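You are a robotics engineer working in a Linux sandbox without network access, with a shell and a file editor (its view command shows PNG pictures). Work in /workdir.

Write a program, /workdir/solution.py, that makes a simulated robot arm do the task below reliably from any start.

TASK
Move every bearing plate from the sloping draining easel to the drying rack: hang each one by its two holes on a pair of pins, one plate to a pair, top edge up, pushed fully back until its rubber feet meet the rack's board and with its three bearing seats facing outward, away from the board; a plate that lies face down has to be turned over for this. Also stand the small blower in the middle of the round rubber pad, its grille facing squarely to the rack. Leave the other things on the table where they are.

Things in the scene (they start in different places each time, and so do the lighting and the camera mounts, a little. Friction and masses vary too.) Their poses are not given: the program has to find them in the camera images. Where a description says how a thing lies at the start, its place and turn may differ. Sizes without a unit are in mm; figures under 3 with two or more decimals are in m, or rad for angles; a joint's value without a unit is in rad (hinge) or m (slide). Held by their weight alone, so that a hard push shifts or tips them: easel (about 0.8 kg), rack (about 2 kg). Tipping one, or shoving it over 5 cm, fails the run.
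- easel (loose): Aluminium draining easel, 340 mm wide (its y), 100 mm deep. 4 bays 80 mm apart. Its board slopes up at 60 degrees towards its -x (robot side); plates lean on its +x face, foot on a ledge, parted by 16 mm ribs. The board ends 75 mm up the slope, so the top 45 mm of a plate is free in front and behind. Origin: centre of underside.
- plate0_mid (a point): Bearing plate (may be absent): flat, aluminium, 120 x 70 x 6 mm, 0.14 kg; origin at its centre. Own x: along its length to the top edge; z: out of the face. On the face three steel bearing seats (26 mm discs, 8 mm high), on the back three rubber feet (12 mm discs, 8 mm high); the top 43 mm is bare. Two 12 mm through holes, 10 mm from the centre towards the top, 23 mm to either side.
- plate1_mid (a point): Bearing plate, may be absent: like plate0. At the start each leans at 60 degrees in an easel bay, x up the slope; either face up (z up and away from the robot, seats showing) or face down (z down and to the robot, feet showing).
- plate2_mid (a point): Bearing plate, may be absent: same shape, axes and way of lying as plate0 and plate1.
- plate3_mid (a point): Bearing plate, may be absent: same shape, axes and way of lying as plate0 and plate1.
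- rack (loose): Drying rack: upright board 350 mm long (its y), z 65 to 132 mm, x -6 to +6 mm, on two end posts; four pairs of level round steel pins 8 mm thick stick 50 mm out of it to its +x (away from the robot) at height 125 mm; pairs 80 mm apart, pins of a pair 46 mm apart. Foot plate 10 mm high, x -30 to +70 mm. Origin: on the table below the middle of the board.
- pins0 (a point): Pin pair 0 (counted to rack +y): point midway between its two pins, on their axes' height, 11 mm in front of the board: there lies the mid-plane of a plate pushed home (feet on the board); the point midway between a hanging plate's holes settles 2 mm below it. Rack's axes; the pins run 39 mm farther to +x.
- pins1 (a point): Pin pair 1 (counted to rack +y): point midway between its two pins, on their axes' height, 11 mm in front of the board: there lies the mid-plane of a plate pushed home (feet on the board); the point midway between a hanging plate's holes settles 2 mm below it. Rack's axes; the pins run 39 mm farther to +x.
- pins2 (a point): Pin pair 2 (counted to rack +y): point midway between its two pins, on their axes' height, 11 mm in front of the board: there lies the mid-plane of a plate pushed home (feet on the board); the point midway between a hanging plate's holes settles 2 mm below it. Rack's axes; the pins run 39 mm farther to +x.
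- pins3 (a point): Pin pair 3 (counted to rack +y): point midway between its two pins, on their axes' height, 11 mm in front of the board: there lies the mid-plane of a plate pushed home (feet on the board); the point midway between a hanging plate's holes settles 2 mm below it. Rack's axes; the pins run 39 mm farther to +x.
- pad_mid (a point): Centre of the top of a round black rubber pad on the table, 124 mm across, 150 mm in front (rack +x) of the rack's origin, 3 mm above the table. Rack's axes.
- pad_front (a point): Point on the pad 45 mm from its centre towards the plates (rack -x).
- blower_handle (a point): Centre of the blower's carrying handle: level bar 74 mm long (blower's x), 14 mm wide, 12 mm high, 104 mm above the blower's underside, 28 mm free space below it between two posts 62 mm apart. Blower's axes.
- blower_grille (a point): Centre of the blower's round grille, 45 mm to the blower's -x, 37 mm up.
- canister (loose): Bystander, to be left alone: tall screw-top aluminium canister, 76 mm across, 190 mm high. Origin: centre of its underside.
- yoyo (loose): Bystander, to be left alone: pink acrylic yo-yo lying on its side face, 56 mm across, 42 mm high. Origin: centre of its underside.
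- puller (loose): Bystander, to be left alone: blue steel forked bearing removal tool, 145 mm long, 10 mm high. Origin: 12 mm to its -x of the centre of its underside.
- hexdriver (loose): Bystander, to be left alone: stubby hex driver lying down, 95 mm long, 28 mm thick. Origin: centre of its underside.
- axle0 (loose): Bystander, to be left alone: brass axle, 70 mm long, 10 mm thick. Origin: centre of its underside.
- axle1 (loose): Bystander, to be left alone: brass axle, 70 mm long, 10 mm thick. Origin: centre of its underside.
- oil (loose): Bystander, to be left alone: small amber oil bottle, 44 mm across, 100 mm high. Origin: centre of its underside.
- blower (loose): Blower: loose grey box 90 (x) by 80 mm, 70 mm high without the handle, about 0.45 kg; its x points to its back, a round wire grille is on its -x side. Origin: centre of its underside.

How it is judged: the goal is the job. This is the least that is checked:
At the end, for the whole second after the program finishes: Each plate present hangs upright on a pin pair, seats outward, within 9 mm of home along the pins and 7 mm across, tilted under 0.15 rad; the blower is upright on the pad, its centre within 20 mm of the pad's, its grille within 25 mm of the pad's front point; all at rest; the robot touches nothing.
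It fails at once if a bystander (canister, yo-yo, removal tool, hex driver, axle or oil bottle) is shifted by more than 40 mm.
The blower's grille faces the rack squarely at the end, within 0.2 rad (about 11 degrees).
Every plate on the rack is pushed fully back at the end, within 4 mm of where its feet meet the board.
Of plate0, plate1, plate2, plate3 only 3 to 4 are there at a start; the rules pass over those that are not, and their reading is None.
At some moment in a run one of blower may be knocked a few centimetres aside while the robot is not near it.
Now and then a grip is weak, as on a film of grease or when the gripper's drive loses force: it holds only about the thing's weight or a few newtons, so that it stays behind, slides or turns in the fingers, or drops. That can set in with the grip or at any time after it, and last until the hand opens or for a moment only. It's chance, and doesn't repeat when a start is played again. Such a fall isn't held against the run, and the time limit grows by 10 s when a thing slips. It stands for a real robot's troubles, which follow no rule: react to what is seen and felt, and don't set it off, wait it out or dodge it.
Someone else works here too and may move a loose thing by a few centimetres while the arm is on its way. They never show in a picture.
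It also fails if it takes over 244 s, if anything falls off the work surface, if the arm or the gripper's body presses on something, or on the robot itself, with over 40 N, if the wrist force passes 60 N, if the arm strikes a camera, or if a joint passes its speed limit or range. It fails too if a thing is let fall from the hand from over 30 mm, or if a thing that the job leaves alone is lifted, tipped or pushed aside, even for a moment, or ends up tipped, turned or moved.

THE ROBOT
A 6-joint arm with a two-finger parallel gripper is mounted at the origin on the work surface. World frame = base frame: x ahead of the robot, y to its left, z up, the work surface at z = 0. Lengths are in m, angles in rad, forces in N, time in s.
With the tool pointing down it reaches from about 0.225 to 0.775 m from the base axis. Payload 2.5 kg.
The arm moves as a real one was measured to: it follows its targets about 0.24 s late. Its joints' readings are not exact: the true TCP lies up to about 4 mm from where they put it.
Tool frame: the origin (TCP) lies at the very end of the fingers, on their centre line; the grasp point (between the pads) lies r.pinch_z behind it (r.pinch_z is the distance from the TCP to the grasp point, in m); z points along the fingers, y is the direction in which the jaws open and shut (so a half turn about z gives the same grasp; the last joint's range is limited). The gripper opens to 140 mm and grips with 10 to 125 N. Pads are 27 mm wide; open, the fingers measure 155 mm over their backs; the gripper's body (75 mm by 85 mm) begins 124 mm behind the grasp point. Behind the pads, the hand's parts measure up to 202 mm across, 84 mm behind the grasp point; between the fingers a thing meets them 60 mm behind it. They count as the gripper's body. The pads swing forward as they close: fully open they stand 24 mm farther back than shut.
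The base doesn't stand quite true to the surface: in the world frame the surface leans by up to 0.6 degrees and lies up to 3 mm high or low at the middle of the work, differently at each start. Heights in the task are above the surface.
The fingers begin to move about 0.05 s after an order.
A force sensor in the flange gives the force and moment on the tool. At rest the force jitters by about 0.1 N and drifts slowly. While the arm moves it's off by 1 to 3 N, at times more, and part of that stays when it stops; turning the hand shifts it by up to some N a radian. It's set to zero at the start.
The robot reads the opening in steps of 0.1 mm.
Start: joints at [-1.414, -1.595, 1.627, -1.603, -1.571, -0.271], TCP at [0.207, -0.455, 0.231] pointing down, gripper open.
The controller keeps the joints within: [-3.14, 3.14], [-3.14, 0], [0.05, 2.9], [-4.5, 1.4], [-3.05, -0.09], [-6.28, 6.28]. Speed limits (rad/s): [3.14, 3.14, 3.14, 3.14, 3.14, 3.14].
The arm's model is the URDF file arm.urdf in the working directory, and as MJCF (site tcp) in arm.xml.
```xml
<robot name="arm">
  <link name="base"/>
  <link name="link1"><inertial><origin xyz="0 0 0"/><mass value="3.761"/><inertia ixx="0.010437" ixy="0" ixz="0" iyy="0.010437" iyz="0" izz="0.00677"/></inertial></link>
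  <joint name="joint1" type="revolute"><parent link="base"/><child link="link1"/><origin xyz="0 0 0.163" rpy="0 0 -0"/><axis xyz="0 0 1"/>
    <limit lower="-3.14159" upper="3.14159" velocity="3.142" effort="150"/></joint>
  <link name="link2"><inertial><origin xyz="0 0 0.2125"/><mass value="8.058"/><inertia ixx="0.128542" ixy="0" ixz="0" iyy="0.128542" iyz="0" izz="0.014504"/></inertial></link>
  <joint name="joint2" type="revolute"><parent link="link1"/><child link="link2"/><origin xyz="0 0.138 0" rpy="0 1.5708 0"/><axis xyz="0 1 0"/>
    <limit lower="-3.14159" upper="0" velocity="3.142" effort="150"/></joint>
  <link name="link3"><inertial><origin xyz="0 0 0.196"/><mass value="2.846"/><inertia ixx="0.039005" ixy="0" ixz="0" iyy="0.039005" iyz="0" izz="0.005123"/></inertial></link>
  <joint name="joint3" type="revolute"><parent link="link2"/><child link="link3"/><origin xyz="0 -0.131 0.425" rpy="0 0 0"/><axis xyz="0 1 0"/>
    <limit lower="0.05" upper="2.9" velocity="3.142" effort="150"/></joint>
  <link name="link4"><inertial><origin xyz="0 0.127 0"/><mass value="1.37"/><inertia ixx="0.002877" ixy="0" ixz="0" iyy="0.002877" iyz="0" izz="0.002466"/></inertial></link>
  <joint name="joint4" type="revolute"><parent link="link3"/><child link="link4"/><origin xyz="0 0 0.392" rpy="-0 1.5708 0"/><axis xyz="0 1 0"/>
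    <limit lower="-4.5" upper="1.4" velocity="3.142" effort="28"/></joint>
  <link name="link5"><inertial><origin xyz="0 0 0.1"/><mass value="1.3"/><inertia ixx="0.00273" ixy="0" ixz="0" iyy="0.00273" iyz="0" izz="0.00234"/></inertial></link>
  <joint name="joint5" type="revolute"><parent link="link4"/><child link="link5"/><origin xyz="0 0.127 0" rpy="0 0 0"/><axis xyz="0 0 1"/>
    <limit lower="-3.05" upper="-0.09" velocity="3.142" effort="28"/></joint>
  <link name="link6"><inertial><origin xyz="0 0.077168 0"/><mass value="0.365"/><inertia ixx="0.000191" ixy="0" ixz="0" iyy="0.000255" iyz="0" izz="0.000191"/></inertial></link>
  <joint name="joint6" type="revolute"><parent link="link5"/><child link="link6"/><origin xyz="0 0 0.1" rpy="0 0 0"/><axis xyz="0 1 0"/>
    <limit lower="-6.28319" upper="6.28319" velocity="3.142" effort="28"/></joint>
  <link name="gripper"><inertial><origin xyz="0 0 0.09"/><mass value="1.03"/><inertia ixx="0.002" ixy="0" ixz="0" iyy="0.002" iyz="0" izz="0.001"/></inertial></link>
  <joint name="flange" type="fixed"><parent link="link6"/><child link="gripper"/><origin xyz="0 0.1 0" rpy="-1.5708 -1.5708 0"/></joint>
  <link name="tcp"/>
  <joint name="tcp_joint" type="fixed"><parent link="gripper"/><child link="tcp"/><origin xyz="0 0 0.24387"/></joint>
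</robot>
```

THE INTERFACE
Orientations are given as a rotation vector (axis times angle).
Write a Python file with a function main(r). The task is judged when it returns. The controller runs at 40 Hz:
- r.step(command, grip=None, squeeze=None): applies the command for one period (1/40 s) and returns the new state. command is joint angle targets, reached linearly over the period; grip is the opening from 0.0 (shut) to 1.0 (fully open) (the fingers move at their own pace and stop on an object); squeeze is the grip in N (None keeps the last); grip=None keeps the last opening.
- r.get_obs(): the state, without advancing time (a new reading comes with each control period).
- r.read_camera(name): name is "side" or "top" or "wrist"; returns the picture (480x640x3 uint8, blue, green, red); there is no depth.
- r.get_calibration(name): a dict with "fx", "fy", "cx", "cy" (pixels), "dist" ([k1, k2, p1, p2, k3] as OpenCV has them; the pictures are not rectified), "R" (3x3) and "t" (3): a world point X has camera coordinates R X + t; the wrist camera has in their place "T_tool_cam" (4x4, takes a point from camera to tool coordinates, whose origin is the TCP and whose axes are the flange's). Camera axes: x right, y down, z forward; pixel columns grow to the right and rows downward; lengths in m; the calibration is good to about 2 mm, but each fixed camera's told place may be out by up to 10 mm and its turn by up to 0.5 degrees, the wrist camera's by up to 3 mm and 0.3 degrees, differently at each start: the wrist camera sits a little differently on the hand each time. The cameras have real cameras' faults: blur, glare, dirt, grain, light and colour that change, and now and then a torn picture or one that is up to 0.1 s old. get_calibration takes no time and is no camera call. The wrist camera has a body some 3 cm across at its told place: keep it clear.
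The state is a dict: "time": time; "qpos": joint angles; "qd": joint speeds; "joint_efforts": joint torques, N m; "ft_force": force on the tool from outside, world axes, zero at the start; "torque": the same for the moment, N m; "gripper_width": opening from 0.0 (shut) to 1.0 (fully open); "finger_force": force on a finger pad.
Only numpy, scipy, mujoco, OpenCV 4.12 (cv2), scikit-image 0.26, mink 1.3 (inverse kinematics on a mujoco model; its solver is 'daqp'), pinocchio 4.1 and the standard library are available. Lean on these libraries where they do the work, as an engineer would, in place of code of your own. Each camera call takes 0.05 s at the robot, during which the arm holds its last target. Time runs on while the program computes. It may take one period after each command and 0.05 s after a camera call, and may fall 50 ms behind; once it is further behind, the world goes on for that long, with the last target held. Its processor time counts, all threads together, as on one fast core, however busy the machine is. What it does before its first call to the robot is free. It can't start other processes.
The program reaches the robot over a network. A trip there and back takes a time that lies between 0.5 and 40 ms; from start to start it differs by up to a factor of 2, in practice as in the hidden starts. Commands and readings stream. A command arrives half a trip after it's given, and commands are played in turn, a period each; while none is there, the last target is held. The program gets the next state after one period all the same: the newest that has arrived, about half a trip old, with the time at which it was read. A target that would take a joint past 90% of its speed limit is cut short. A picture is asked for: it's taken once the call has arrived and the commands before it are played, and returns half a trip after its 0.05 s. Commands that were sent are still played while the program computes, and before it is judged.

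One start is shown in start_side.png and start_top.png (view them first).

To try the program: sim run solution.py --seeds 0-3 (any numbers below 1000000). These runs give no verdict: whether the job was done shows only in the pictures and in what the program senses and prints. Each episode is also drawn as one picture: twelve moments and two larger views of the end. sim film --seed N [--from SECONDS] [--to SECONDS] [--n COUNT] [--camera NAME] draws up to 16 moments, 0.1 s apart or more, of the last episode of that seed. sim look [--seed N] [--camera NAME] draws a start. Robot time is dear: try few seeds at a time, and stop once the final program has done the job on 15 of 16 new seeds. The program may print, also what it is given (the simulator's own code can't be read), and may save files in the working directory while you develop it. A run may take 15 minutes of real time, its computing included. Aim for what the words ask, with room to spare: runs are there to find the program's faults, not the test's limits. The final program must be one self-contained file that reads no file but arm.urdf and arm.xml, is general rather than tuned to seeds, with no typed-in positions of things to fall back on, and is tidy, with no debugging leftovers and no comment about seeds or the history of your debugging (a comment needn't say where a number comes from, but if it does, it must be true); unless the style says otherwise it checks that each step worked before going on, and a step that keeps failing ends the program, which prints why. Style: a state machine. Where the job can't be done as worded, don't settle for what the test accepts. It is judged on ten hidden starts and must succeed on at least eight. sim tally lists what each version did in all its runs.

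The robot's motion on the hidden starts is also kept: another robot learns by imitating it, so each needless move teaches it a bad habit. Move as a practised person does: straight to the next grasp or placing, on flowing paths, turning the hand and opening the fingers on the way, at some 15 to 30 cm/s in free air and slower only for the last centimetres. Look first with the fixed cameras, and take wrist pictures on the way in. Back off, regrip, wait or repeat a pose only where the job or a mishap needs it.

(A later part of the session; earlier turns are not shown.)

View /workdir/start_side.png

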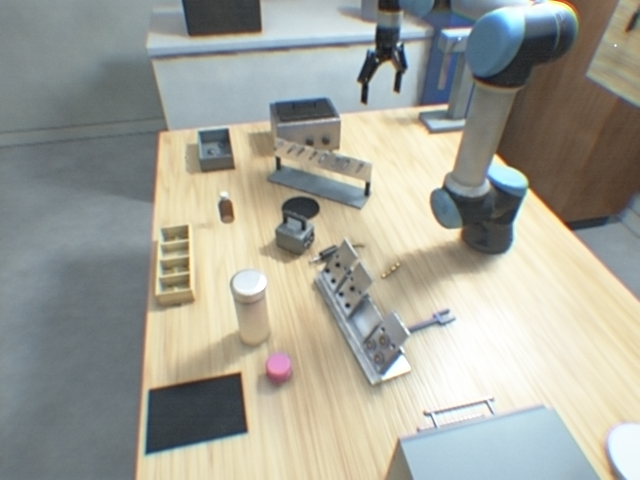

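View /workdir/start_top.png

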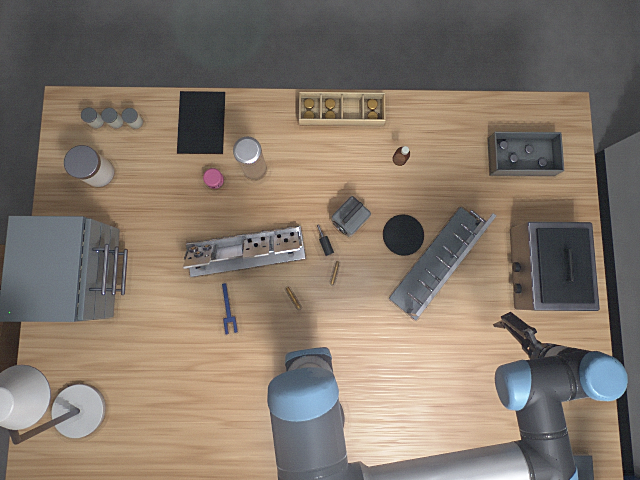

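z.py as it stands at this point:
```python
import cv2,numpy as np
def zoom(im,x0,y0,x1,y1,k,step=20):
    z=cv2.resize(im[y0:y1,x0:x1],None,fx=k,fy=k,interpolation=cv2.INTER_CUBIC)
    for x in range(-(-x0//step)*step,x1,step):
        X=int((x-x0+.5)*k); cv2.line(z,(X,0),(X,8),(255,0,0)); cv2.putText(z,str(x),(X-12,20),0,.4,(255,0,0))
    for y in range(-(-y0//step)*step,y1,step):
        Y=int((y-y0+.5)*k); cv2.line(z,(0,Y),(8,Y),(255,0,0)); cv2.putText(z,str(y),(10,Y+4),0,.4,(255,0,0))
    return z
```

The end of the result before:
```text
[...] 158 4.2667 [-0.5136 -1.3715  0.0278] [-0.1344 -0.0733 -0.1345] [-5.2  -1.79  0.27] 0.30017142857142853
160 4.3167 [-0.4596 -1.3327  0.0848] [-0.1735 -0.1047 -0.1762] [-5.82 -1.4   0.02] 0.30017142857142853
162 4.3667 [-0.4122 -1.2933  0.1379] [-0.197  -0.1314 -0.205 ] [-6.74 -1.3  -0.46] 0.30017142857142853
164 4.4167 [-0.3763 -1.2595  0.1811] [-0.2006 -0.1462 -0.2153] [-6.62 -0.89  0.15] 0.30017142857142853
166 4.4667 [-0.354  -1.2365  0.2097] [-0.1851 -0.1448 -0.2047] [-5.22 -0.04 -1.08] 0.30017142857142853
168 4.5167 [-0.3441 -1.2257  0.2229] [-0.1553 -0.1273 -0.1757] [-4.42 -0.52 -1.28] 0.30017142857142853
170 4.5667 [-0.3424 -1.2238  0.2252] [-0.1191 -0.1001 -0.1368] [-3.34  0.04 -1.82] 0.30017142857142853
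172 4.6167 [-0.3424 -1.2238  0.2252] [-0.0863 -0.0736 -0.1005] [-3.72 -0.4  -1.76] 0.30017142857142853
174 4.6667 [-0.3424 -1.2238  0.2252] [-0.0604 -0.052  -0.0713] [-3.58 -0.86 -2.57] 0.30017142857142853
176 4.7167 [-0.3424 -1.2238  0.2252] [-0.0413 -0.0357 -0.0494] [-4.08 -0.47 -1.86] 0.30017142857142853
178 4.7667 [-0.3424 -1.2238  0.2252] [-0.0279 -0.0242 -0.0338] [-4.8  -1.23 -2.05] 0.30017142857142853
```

```bash
cd /workdir; cat > t2.py <<'E'
import pickle,numpy as np
from scipy.optimize import least_squares
from scipy import signal
cal,sh,log=pickle.load(open('d/p1.pkl','rb'))
q=np.array([l[0] for l in log]);o=np.array([l[1]['qpos'] for l in log]);t=np.array([l[1]['time'] for l in log])
tt=np.arange(t[0],t[-1],.005)
for j in range(6):
    u=np.interp(tt,t,q[:,j])-q[0,j]
    def f(p):
        y=u
        for T in p[1:]:
            a=np.exp(-.005/abs(T)); y=signal.lfilter([1-a],[1,-a],y)
        return np.interp(t-p[0],tt,y)+q[0,j]-o[:,j]
    r=least_squares(f,[.05,.12,.05],x_scale=.01); print(r.x.round(3),np.abs(r.fun).max().round(4),r.fun.std())
E
python t2.py
cat kin.py > probe2.py; cat >> probe2.py <<'E'
import pickle
def main(r):
    a=A(r); cal={n:r.get_calibration(n) for n in ('top','side','wrist')}
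    R=P(.5064,-.2971,0.002,rz=1.0045); E=P(.46,.125,0,rz=-.087)
    down=P(rx=np.pi,rz=-np.pi/2)
    for k,(y,flip) in enumerate(((-.114,0),(-.0396,1))):
        dn=down@P(rz=np.pi*flip)
        G=lambda s:E@P(0,y,0)@P(ry=-np.pi/6)@P(.0403,0,s)@dn
        if k==0: a.move(E@P(0,y,.24)@dn,grip=.22,v=.2)
        else: a.move(E@P(0,y,.24)@down@P(rz=np.pi-.001),grip=.22,v=.15)
        a.shot('look%d'%k)
        a.move(G(.16),v=.1); a.shot('pre%d'%k)
        a.move(G(.099),v=.08); a.shot('at%d'%k)
        a.wait(.6,grip=0,squeeze=50); a.shot('closed%d'%k)
        a.move(G(.13),v=.08); a.move(E@P(-.02,y,.25)@dn,v=.12); a.shot('lift%d'%k)
        yy=.12-.08*k
        a.move(R@P(.08,yy,.25)@down,v=.12); a.shot('over%d'%k)
        a.move(R@P(.075,yy,.143)@down,v=.1); a.shot('hover%d'%k,('wrist','side','top'))
        F0=a.o['ft_force']; print('start',a.o['time'],a.o['gripper_width']*140,a.o['finger_force'])
        x=.075
        while x>.013:
            x-=.0005; a.step(ik(R@P(x,yy,.143)@down,a.q)); f=R[:3,:3].T@(a.o['ft_force']-F0)
            print(round(x*1e3,1),((np.linalg.inv(R)@fk(a.o['qpos']))[:3,3]*1e3).round(1),f.round(1)) if int(round(x*2000))%4==0 or abs(f).max()>1.5 else 0
            if f[0]>4: break
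        a.q=a.o['qpos'].copy(); a.shot('in%d'%k)
        if x>.04: break
        a.wait(.5,grip=.22); a.shot('open%d'%k); a.move(R@P(.017,yy,.2)@down); a.shot('up%d'%k)
    pickle.dump((cal,a.shots,a.log),open('d/p2.pkl','wb'))
E
sim run probe2.py --seeds 0; python -c "
import pickle,cv2,numpy as np
cal,sh,log=pickle.load(open('d/p2.pkl','rb'))
I=[cv2.putText(s[2][:,120:520].copy(),s[0],(5,20),0,.7,(255,0,0),2) for s in sh if s[1]=='wrist']
for s in sh: cv2.imwrite(f'd/p2_{s[0]}_{s[1]}.png',s[2])
I+=[I[0]*0]*24
for k in range(2): cv2.imwrite(f'm{k}.png',np.vstack([np.hstack(I[12*k+i:12*k+i+4]) for i in (0,4,8)]))
"
```

View /workdir/m0.png

```text
[0.074 0.117 0.066] 0.0004 0.00011455500516785492
[0.074 0.117 0.065] 0.0006 0.00015240709118569926
[0.072 0.121 0.064] 0.0006 0.00016683359483150506
[0.067 0.12  0.07 ] 0.0004 8.508197040333482e-05
[0.068 0.12  0.069] 0.0002 8.234256156900307e-05
[0.068 0.12  0.068] 0.0001 3.856925887830421e-05
seed 0: ran (35.43 s, 0.05 s of it while the program computed)
  peaks (forces smoothed over 0.04 s; joint_speed as a share of its limit): {'wrist_N': 4.86, 'joint_speed': 0.54}
  printed:
    start 12.7583 4.119999999999999 50.81260442733765
    74.0 [ 75.  120.1 142.9] [-0.1 -0.2 -0.2]
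    72.0 [ 74.9 120.1 142.9] [ 0.1 -0.1  0. ]
    70.0 [ 74.  120.1 142.9] [-0.2 -0.  -0.2]
    68.0 [ 72.6 120.1 142.9] [-0.3 -0.2 -0.3]
    66.0 [ 70.8 120.1 142.9] [ 0.3  0.3 -0. ]
    64.0 [ 69.  120.1 142.9] [ 0.2  0.5 -0.3]
    62.0 [ 67.  120.1 142.9] [-0.2  0.2 -0.7]
    60.0 [ 65.  120.1 142.9] [-0.2  0.4 -0.5]
    58.0 [ 63.  120.1 142.9] [-0.1  0.2 -0.4]
    56.0 [ 61.  120.1 142.9] [-0.2  0.1 -0.1]
    54.0 [ 59.  120.1 142.9] [-0.1  0.4 -0.4]
    52.0 [ 57.  120.1 142.9] [ 0.3  0.3 -0.4]
    50.0 [ 55.  120.1 142.9] [ 0.4  0.2 -0.4]
    48.0 [ 53.  120.1 142.9] [ 0.3  0.1 -0.5]
    46.0 [ 51.  120.1 142.9] [-0.1  0.1 -0.6]
    44.0 [ 49.  120.1 142.9] [ 0.1  0.1 -0. ]
    42.0 [ 47.  120.1 142.9] [-0.3 -0.1 -0.6]
    40.0 [ 45.  120.1 142.9] [-0.2  0.  -0.4]
    38.0 [ 43.  120.1 142.9] [ 0.1  0.3 -0.3]
    36.0 [ 41.  120.1 142.9] [-0.1 -0.3 -0.7]
    34.0 [ 39.  120.1 142.9] [-0.1  0.2 -0.5]
    32.0 [ 37.  120.1 142.9] [-0.   0.5 -0.2]
    30.0 [ 35.  120.1 142.9] [ 0.2  0.2 -0. ]
    28.0 [ 33.  120.1 142.9] [-0.   0.3 -0.6]
    26.0 [ 31.  120.1 142.9] [ 0.2 -0.2 -0.3]
    24.0 [ 29.  120.1 142.9] [-0.2  0.2 -0.6]
    22.0 [ 27.  120.1 142.9] [ 0.6 -0.4 -0.4]
    20.0 [ 25.  120.1 142.9] [ 0.5 -0.4 -0.2]
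    18.0 [ 23.  120.1 142.9] [ 0.3  0.1 -0.6]
    16.0 [ 21.1 120.1 142.9] [ 0.5  0.1 -0.9]
    14.0 [ 19.1 120.1 142.9] [-0.  -0.2 -0.2]
    start 32.175 4.7379999999999995 33.95975947380066
    74.0 [ 75.   40.1 142.9] [ 0.1 -0.1 -0.2]
    72.0 [ 74.9  40.1 142.9] [ 0.1 -0.1 -0.1]
    70.0 [ 74.   40.1 142.9] [-0.1 -0.4  0. ]
    68.0 [ 72.6  40.1 142.9] [ 0.3 -0.3  0.3]
    66.0 [ 70.8  40.1 142.9] [-0.3  0.3 -0.3]
    64.0 [ 69.   40.1 142.9] [ 0.2 -0.1 -0.4]
    62.0 [ 67.   40.1 142.9] [ 0.4  0.1 -0.1]
    60.0 [ 65.   40.1 142.9] [ 0.8 -0.3 -0.4]
    58.0 [ 63.   40.1 142.9] [ 0.7 -0.3 -0.3]
    56.0 [ 61.   40.1 142.9] [ 0.5 -0.8 -0.2]
    54.0 [ 59.1  40.1 142.9] [ 2.3  0.3 -0.1]
    53.5 [ 58.8  40.1 142.9] [ 3.9 -0.   0. ]
    53.0 [ 58.5  40.1 142.9] [5.7 0.1 0.3]
seed 0 drawn, picture: /workdir/pics/film_28_0.png
1 run
```

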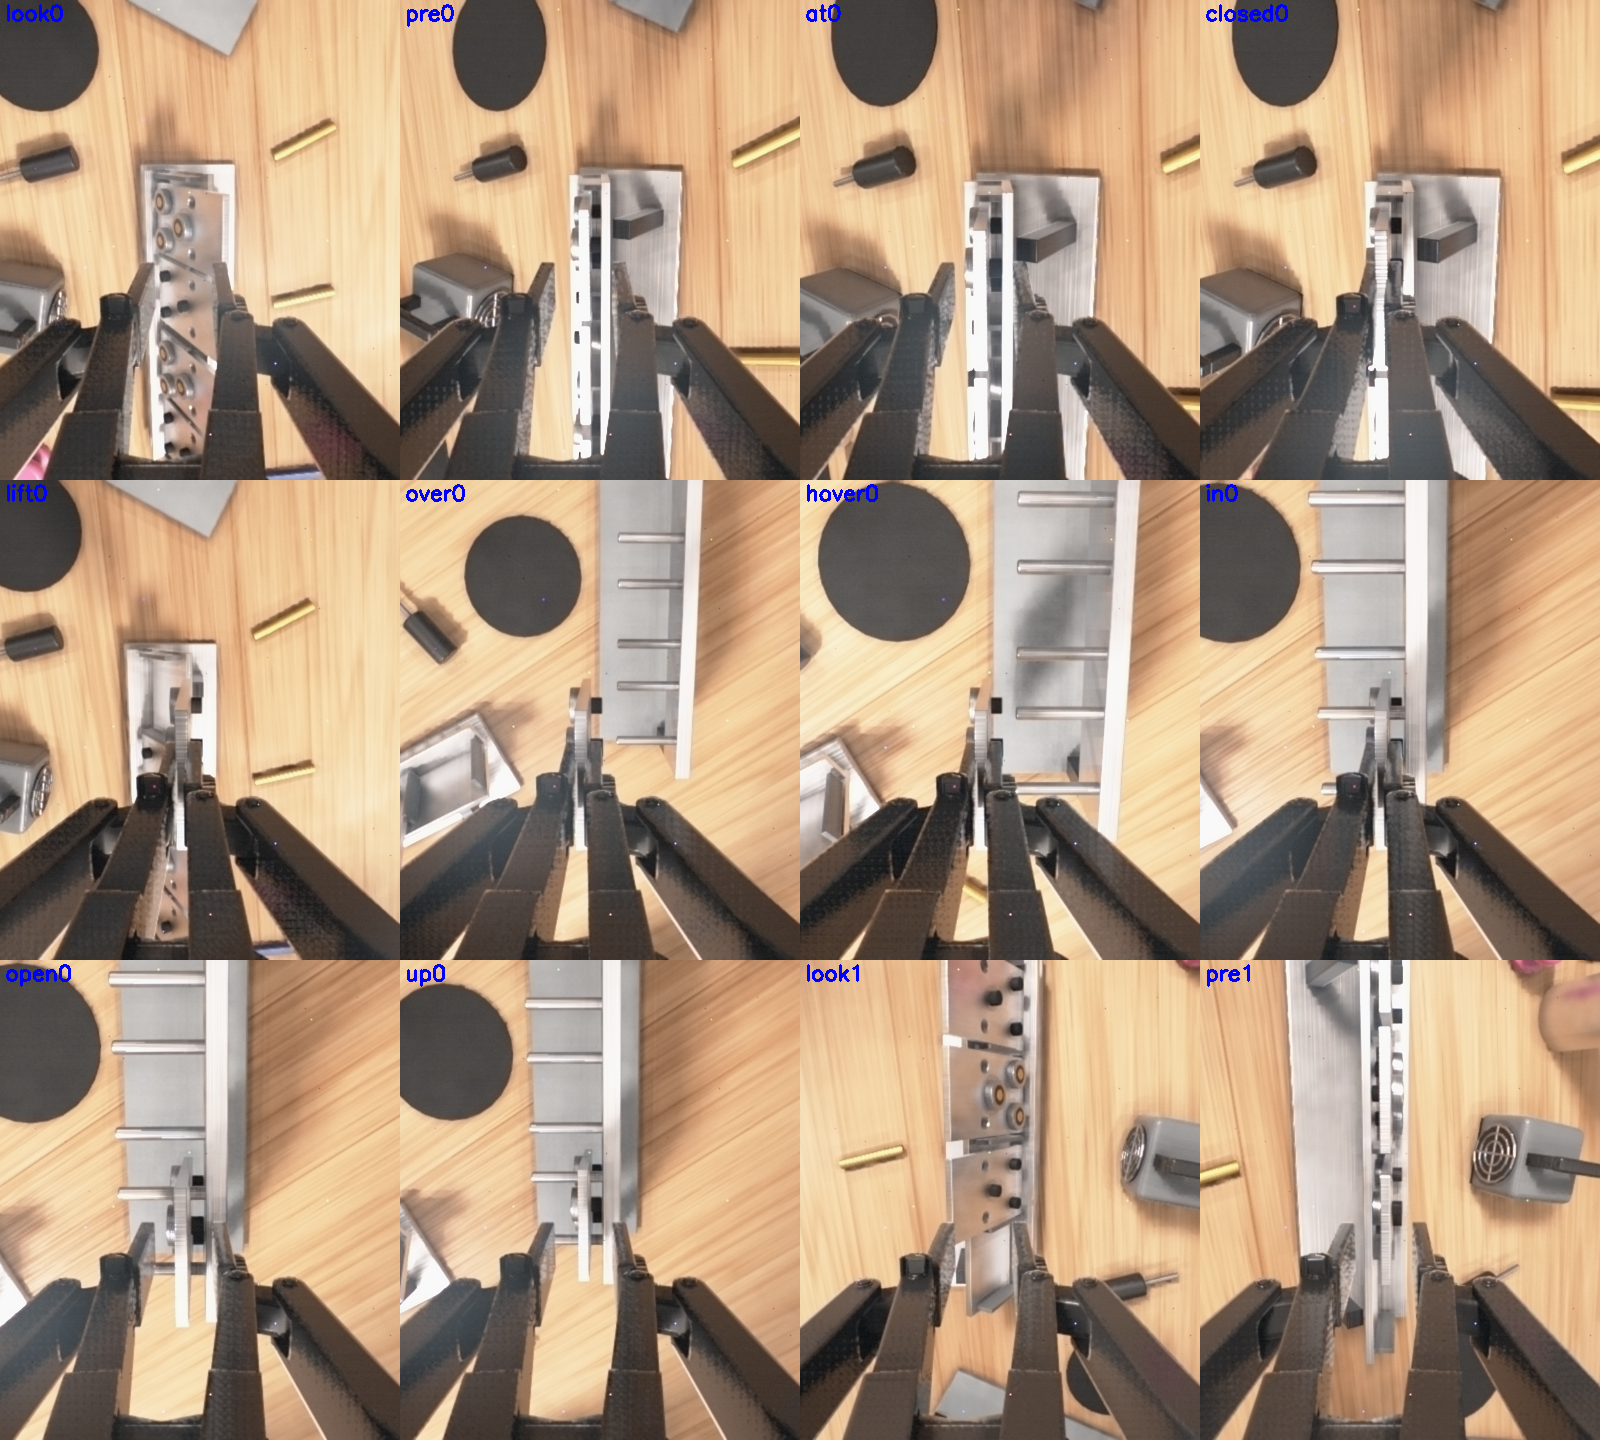

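```bash
cd /workdir; python -c "
from z import *
import pickle
L=lambda n:cv2.imread(f'd/p2_{n}_wrist.png')
cv2.imwrite('m0.png',np.hstack([zoom(L(n),270,190,340,390,5) for n in ('closed0','over0','hover0','over1','hover1')]))
cal,sh,log=pickle.load(open('d/p2.pkl','rb'))
print([(s[0],round(s[3]['time'],1)) for s in sh])
for q,o in log[::12]:
  if o['gripper_width']<.2: print(round(o['time'],1),round(o['gripper_width']*140,1),round(o['finger_force'],1),o['ft_force'].round(1),o['torque'].round(2))
"
```

View /workdir/m0.png

```text
[('look0', 3.2), ('pre0', 4.7), ('at0', 6.0), ('closed0', 7.2), ('lift0', 9.2), ('over0', 11.2), ('hover0', 12.8), ('hover0', 12.9), ('hover0', 13.0), ('in0', 16.6), ('open0', 17.7), ('up0', 18.7), ('look1', 21.6), ('pre1', 23.1), ('at1', 24.4), ('closed1', 25.6), ('lift1', 27.5), ('over1', 30.6), ('hover1', 32.3), ('hover1', 32.3), ('hover1', 32.4), ('in1', 34.1)]
6.2 4.1 51.1 [ 2.9 -1.5  4.3] [0.05 0.47 0.01]
6.5 4.1 51.3 [ 2.4 -1.2  5.1] [0.08 0.46 0.02]
6.8 4.1 51.3 [ 2.5 -1.3  5.2] [0.08 0.46 0.03]
7.2 4.1 51.3 [ 2.3 -1.2  5.2] [0.08 0.45 0.03]
7.5 4.1 50.8 [ 4.9 -1.1  0.4] [ 0.02  0.6  -0.01]
7.8 4.1 50.8 [ 2.9 -1.2  0.2] [ 0.07  1.12 -0.02]
8.1 4.1 50.8 [ 1.6 -1.2 -0.2] [ 0.05  1.03 -0.01]
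8.4 4.1 50.8 [ 3.5 -2.   0.6] [-0.02  0.25 -0.01]
8.7 4.1 50.8 [ 4.3 -1.4 -0.5] [-0.04 -0.1  -0.01]
9.0 4.1 50.8 [ 3.1 -1.7 -1.3] [-0.05 -0.09 -0.01]
9.4 4.1 50.8 [ 2.9 -1.3 -1.3] [-0.01 -0.11 -0.01]
9.7 4.1 50.8 [ 2.3 -0.3 -1.9] [ 0.08 -0.08 -0.01]
10.0 4.1 50.8 [-0.1  1.7 -2.9] [ 0.06 -0.01  0.01]
10.3 4.1 50.8 [-1.9 -0.8 -1.4] [-0.04  0.07  0.01]
10.6 4.1 50.8 [-3.3 -1.4 -1.5] [-0.1   0.11  0.01]
10.9 4.1 50.8 [-3.6 -0.3 -1.4] [-0.02  0.14  0.03]
11.3 4.1 50.8 [-4.2 -0.2 -1.7] [-0.    0.15  0.02]
11.6 4.1 50.8 [-4.2 -0.  -0.8] [0.   0.13 0.03]
11.9 4.1 50.8 [-4.5 -1.2 -1.4] [-0.01  0.13  0.03]
12.2 4.1 50.8 [-3.8 -0.3 -1.5] [-0.01  0.15  0.03]
12.5 4.1 50.8 [-4.1  0.  -1.2] [-0.01  0.14  0.02]
13.0 4.1 50.8 [-3.8 -0.2 -1.2] [-0.01  0.13  0.02]
13.3 4.1 50.8 [-3.8 -0.5 -1.7] [-0.01  0.13  0.02]
13.6 4.1 50.8 [-4.2 -0.1 -1.5] [-0.    0.13  0.03]
13.9 4.1 50.8 [-4.4 -0.1 -1.1] [0.01 0.14 0.02]
14.2 4.1 50.8 [-4.   0.1 -1.3] [0.01 0.14 0.03]
14.5 4.1 50.8 [-3.9  0.2 -1.1] [-0.01  0.14  0.03]
14.8 4.1 50.8 [-4.1 -0.2 -1.3] [-0.    0.13  0.02]
15.1 4.1 50.8 [-4.1  0.3 -1. ] [-0.    0.14  0.03]
15.4 4.1 50.8 [-4.1 -0.3 -1.2] [-0.02  0.14  0.03]
15.7 4.1 50.8 [-3.8  0.  -1.3] [0.01 0.13 0.02]
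16.0 4.1 50.8 [-4.   0.1 -1.1] [-0.    0.14  0.03]
16.3 4.1 50.8 [-3.9 -0.3 -1.5] [0.   0.13 0.02]
16.7 4.1 50.8 [-4.1 -0.2 -1.3] [-0.01  0.15  0.02]
24.6 8.4 0.0 [ -5.  -12.5  -1.8] [-0.35  1.15 -0.09]
24.9 4.1 51.6 [ -5.6 -12.6  -0.1] [-0.34  0.97 -0.09]
25.2 4.1 51.7 [ -6.  -12.3   0.1] [-0.31  1.03 -0.1 ]
25.5 4.7 34.0 [ -4.1 -12.4  -1.5] [-0.31  0.76 -0.09]
25.9 4.7 33.9 [ -2.7 -13.1  -3. ] [-0.38  0.65 -0.1 ]
26.1 4.7 34.0 [ -4.5 -13.1  -3.2] [-0.34  1.19 -0.13]
26.4 4.7 34.0 [ -5.8 -12.9  -4.3] [-0.32  1.39 -0.07]
26.8 4.7 34.0 [ -6.  -13.7  -2.3] [-0.4   0.68  0.03]
27.1 4.7 34.0 [ -5.7 -12.9  -0.8] [-0.42  0.22  0.12]
27.4 4.7 34.0 [ -5.8 -12.4  -1.8] [-0.42  0.2   0.13]
27.7 4.7 34.0 [ -6.  -12.2  -1.5] [-0.41  0.18  0.13]
28.0 4.7 34.0 [ -5.9 -11.6  -1. ] [-0.36  0.21  0.13]
28.3 4.7 34.0 [ -7.2 -10.5  -0.8] [-0.32  0.23  0.13]
28.6 4.7 34.0 [-7.9 -9.6 -2. ] [-0.28  0.29  0.13]
28.9 4.7 34.0 [-8.  -6.5 -1.1] [-0.21  0.29  0.1 ]
29.2 4.7 34.0 [-8.3 -5.8 -1.3] [-0.14  0.27  0.07]
29.5 4.7 34.0 [-7.3  0.4 -2.4] [-0.09  0.21  0.04]
29.8 4.7 34.0 [-4.5  0.5 -0.9] [-0.07  0.14  0.03]
30.1 4.7 34.0 [-4.5 -0.1 -0.7] [-0.03  0.14  0.02]
30.4 4.7 34.0 [-4.   0.  -1.4] [-0.01  0.13  0.02]
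30.8 4.7 34.0 [-4.  -0.  -1.3] [-0.    0.14  0.02]
31.1 4.7 34.0 [-4.2 -0.5  0.3] [0.   0.14 0.03]
31.4 4.7 34.0 [-4.6 -0.7 -0.7] [-0.    0.12  0.02]
31.7 4.7 34.0 [-4.1  0.  -1.6] [-0.    0.14  0.03]
32.0 4.7 34.0 [-4.  -0.2 -1.1] [-0.01  0.13  0.01]
32.5 4.7 34.0 [-3.8 -0.  -0.8] [0.01 0.12 0.02]
32.8 4.7 34.0 [-4.  -0.3 -0.7] [0.01 0.14 0.03]
33.1 4.7 34.0 [-4.   0.4 -1.1] [0.01 0.13 0.02]
33.4 4.7 34.0 [-3.9 -0.  -0.8] [0.   0.13 0.02]
33.7 4.7 33.9 [-3.5  1.1 -1.1] [ 0.36 -0.08  0.05]
```

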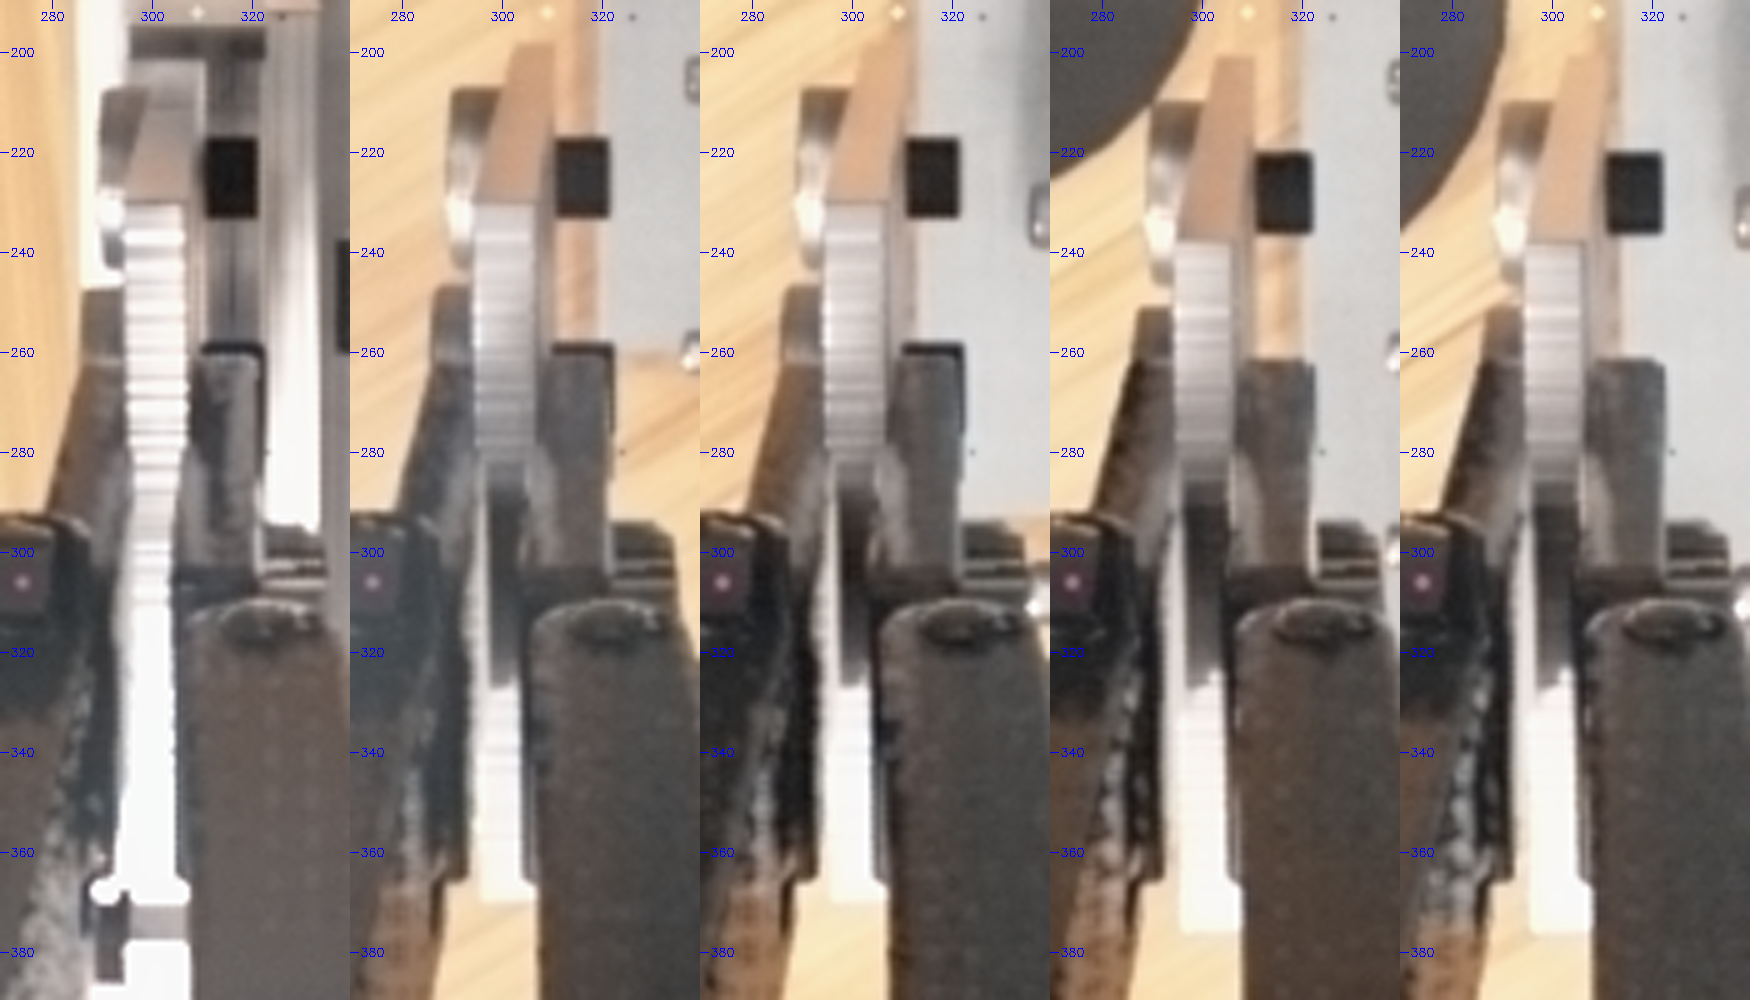

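```bash
cd /workdir; python -c "
import pickle,glob,cv2,numpy as np
from z import *
S=[pickle.load(open(f,'rb')) for f in sorted(glob.glob('d/start*'))]
g=lambda I,n:np.vstack([np.hstack(I[i:i+n]) for i in range(0,len(I),n)])
def ch(im):
    f=np.log(cv2.GaussianBlur(im.astype(np.float32),(0,0),1)+10); c=(f[...,0]-f[...,2])[90:350,120:520]; c-=np.median(c); return np.clip(60+c*300,0,255).astype(np.uint8)
cv2.imwrite('m0.png',g([ch(s[1]['top'][0]) for s in S],4))
cv2.imwrite('m1.png',g([cv2.resize(S[i][1]['top'][0][130:310,130:390],None,fx=3,fy=3,interpolation=cv2.INTER_CUBIC) for i in (3,6,9,11,14,19)],2))
"
```

View /workdir/m0.png

View /workdir/m1.png

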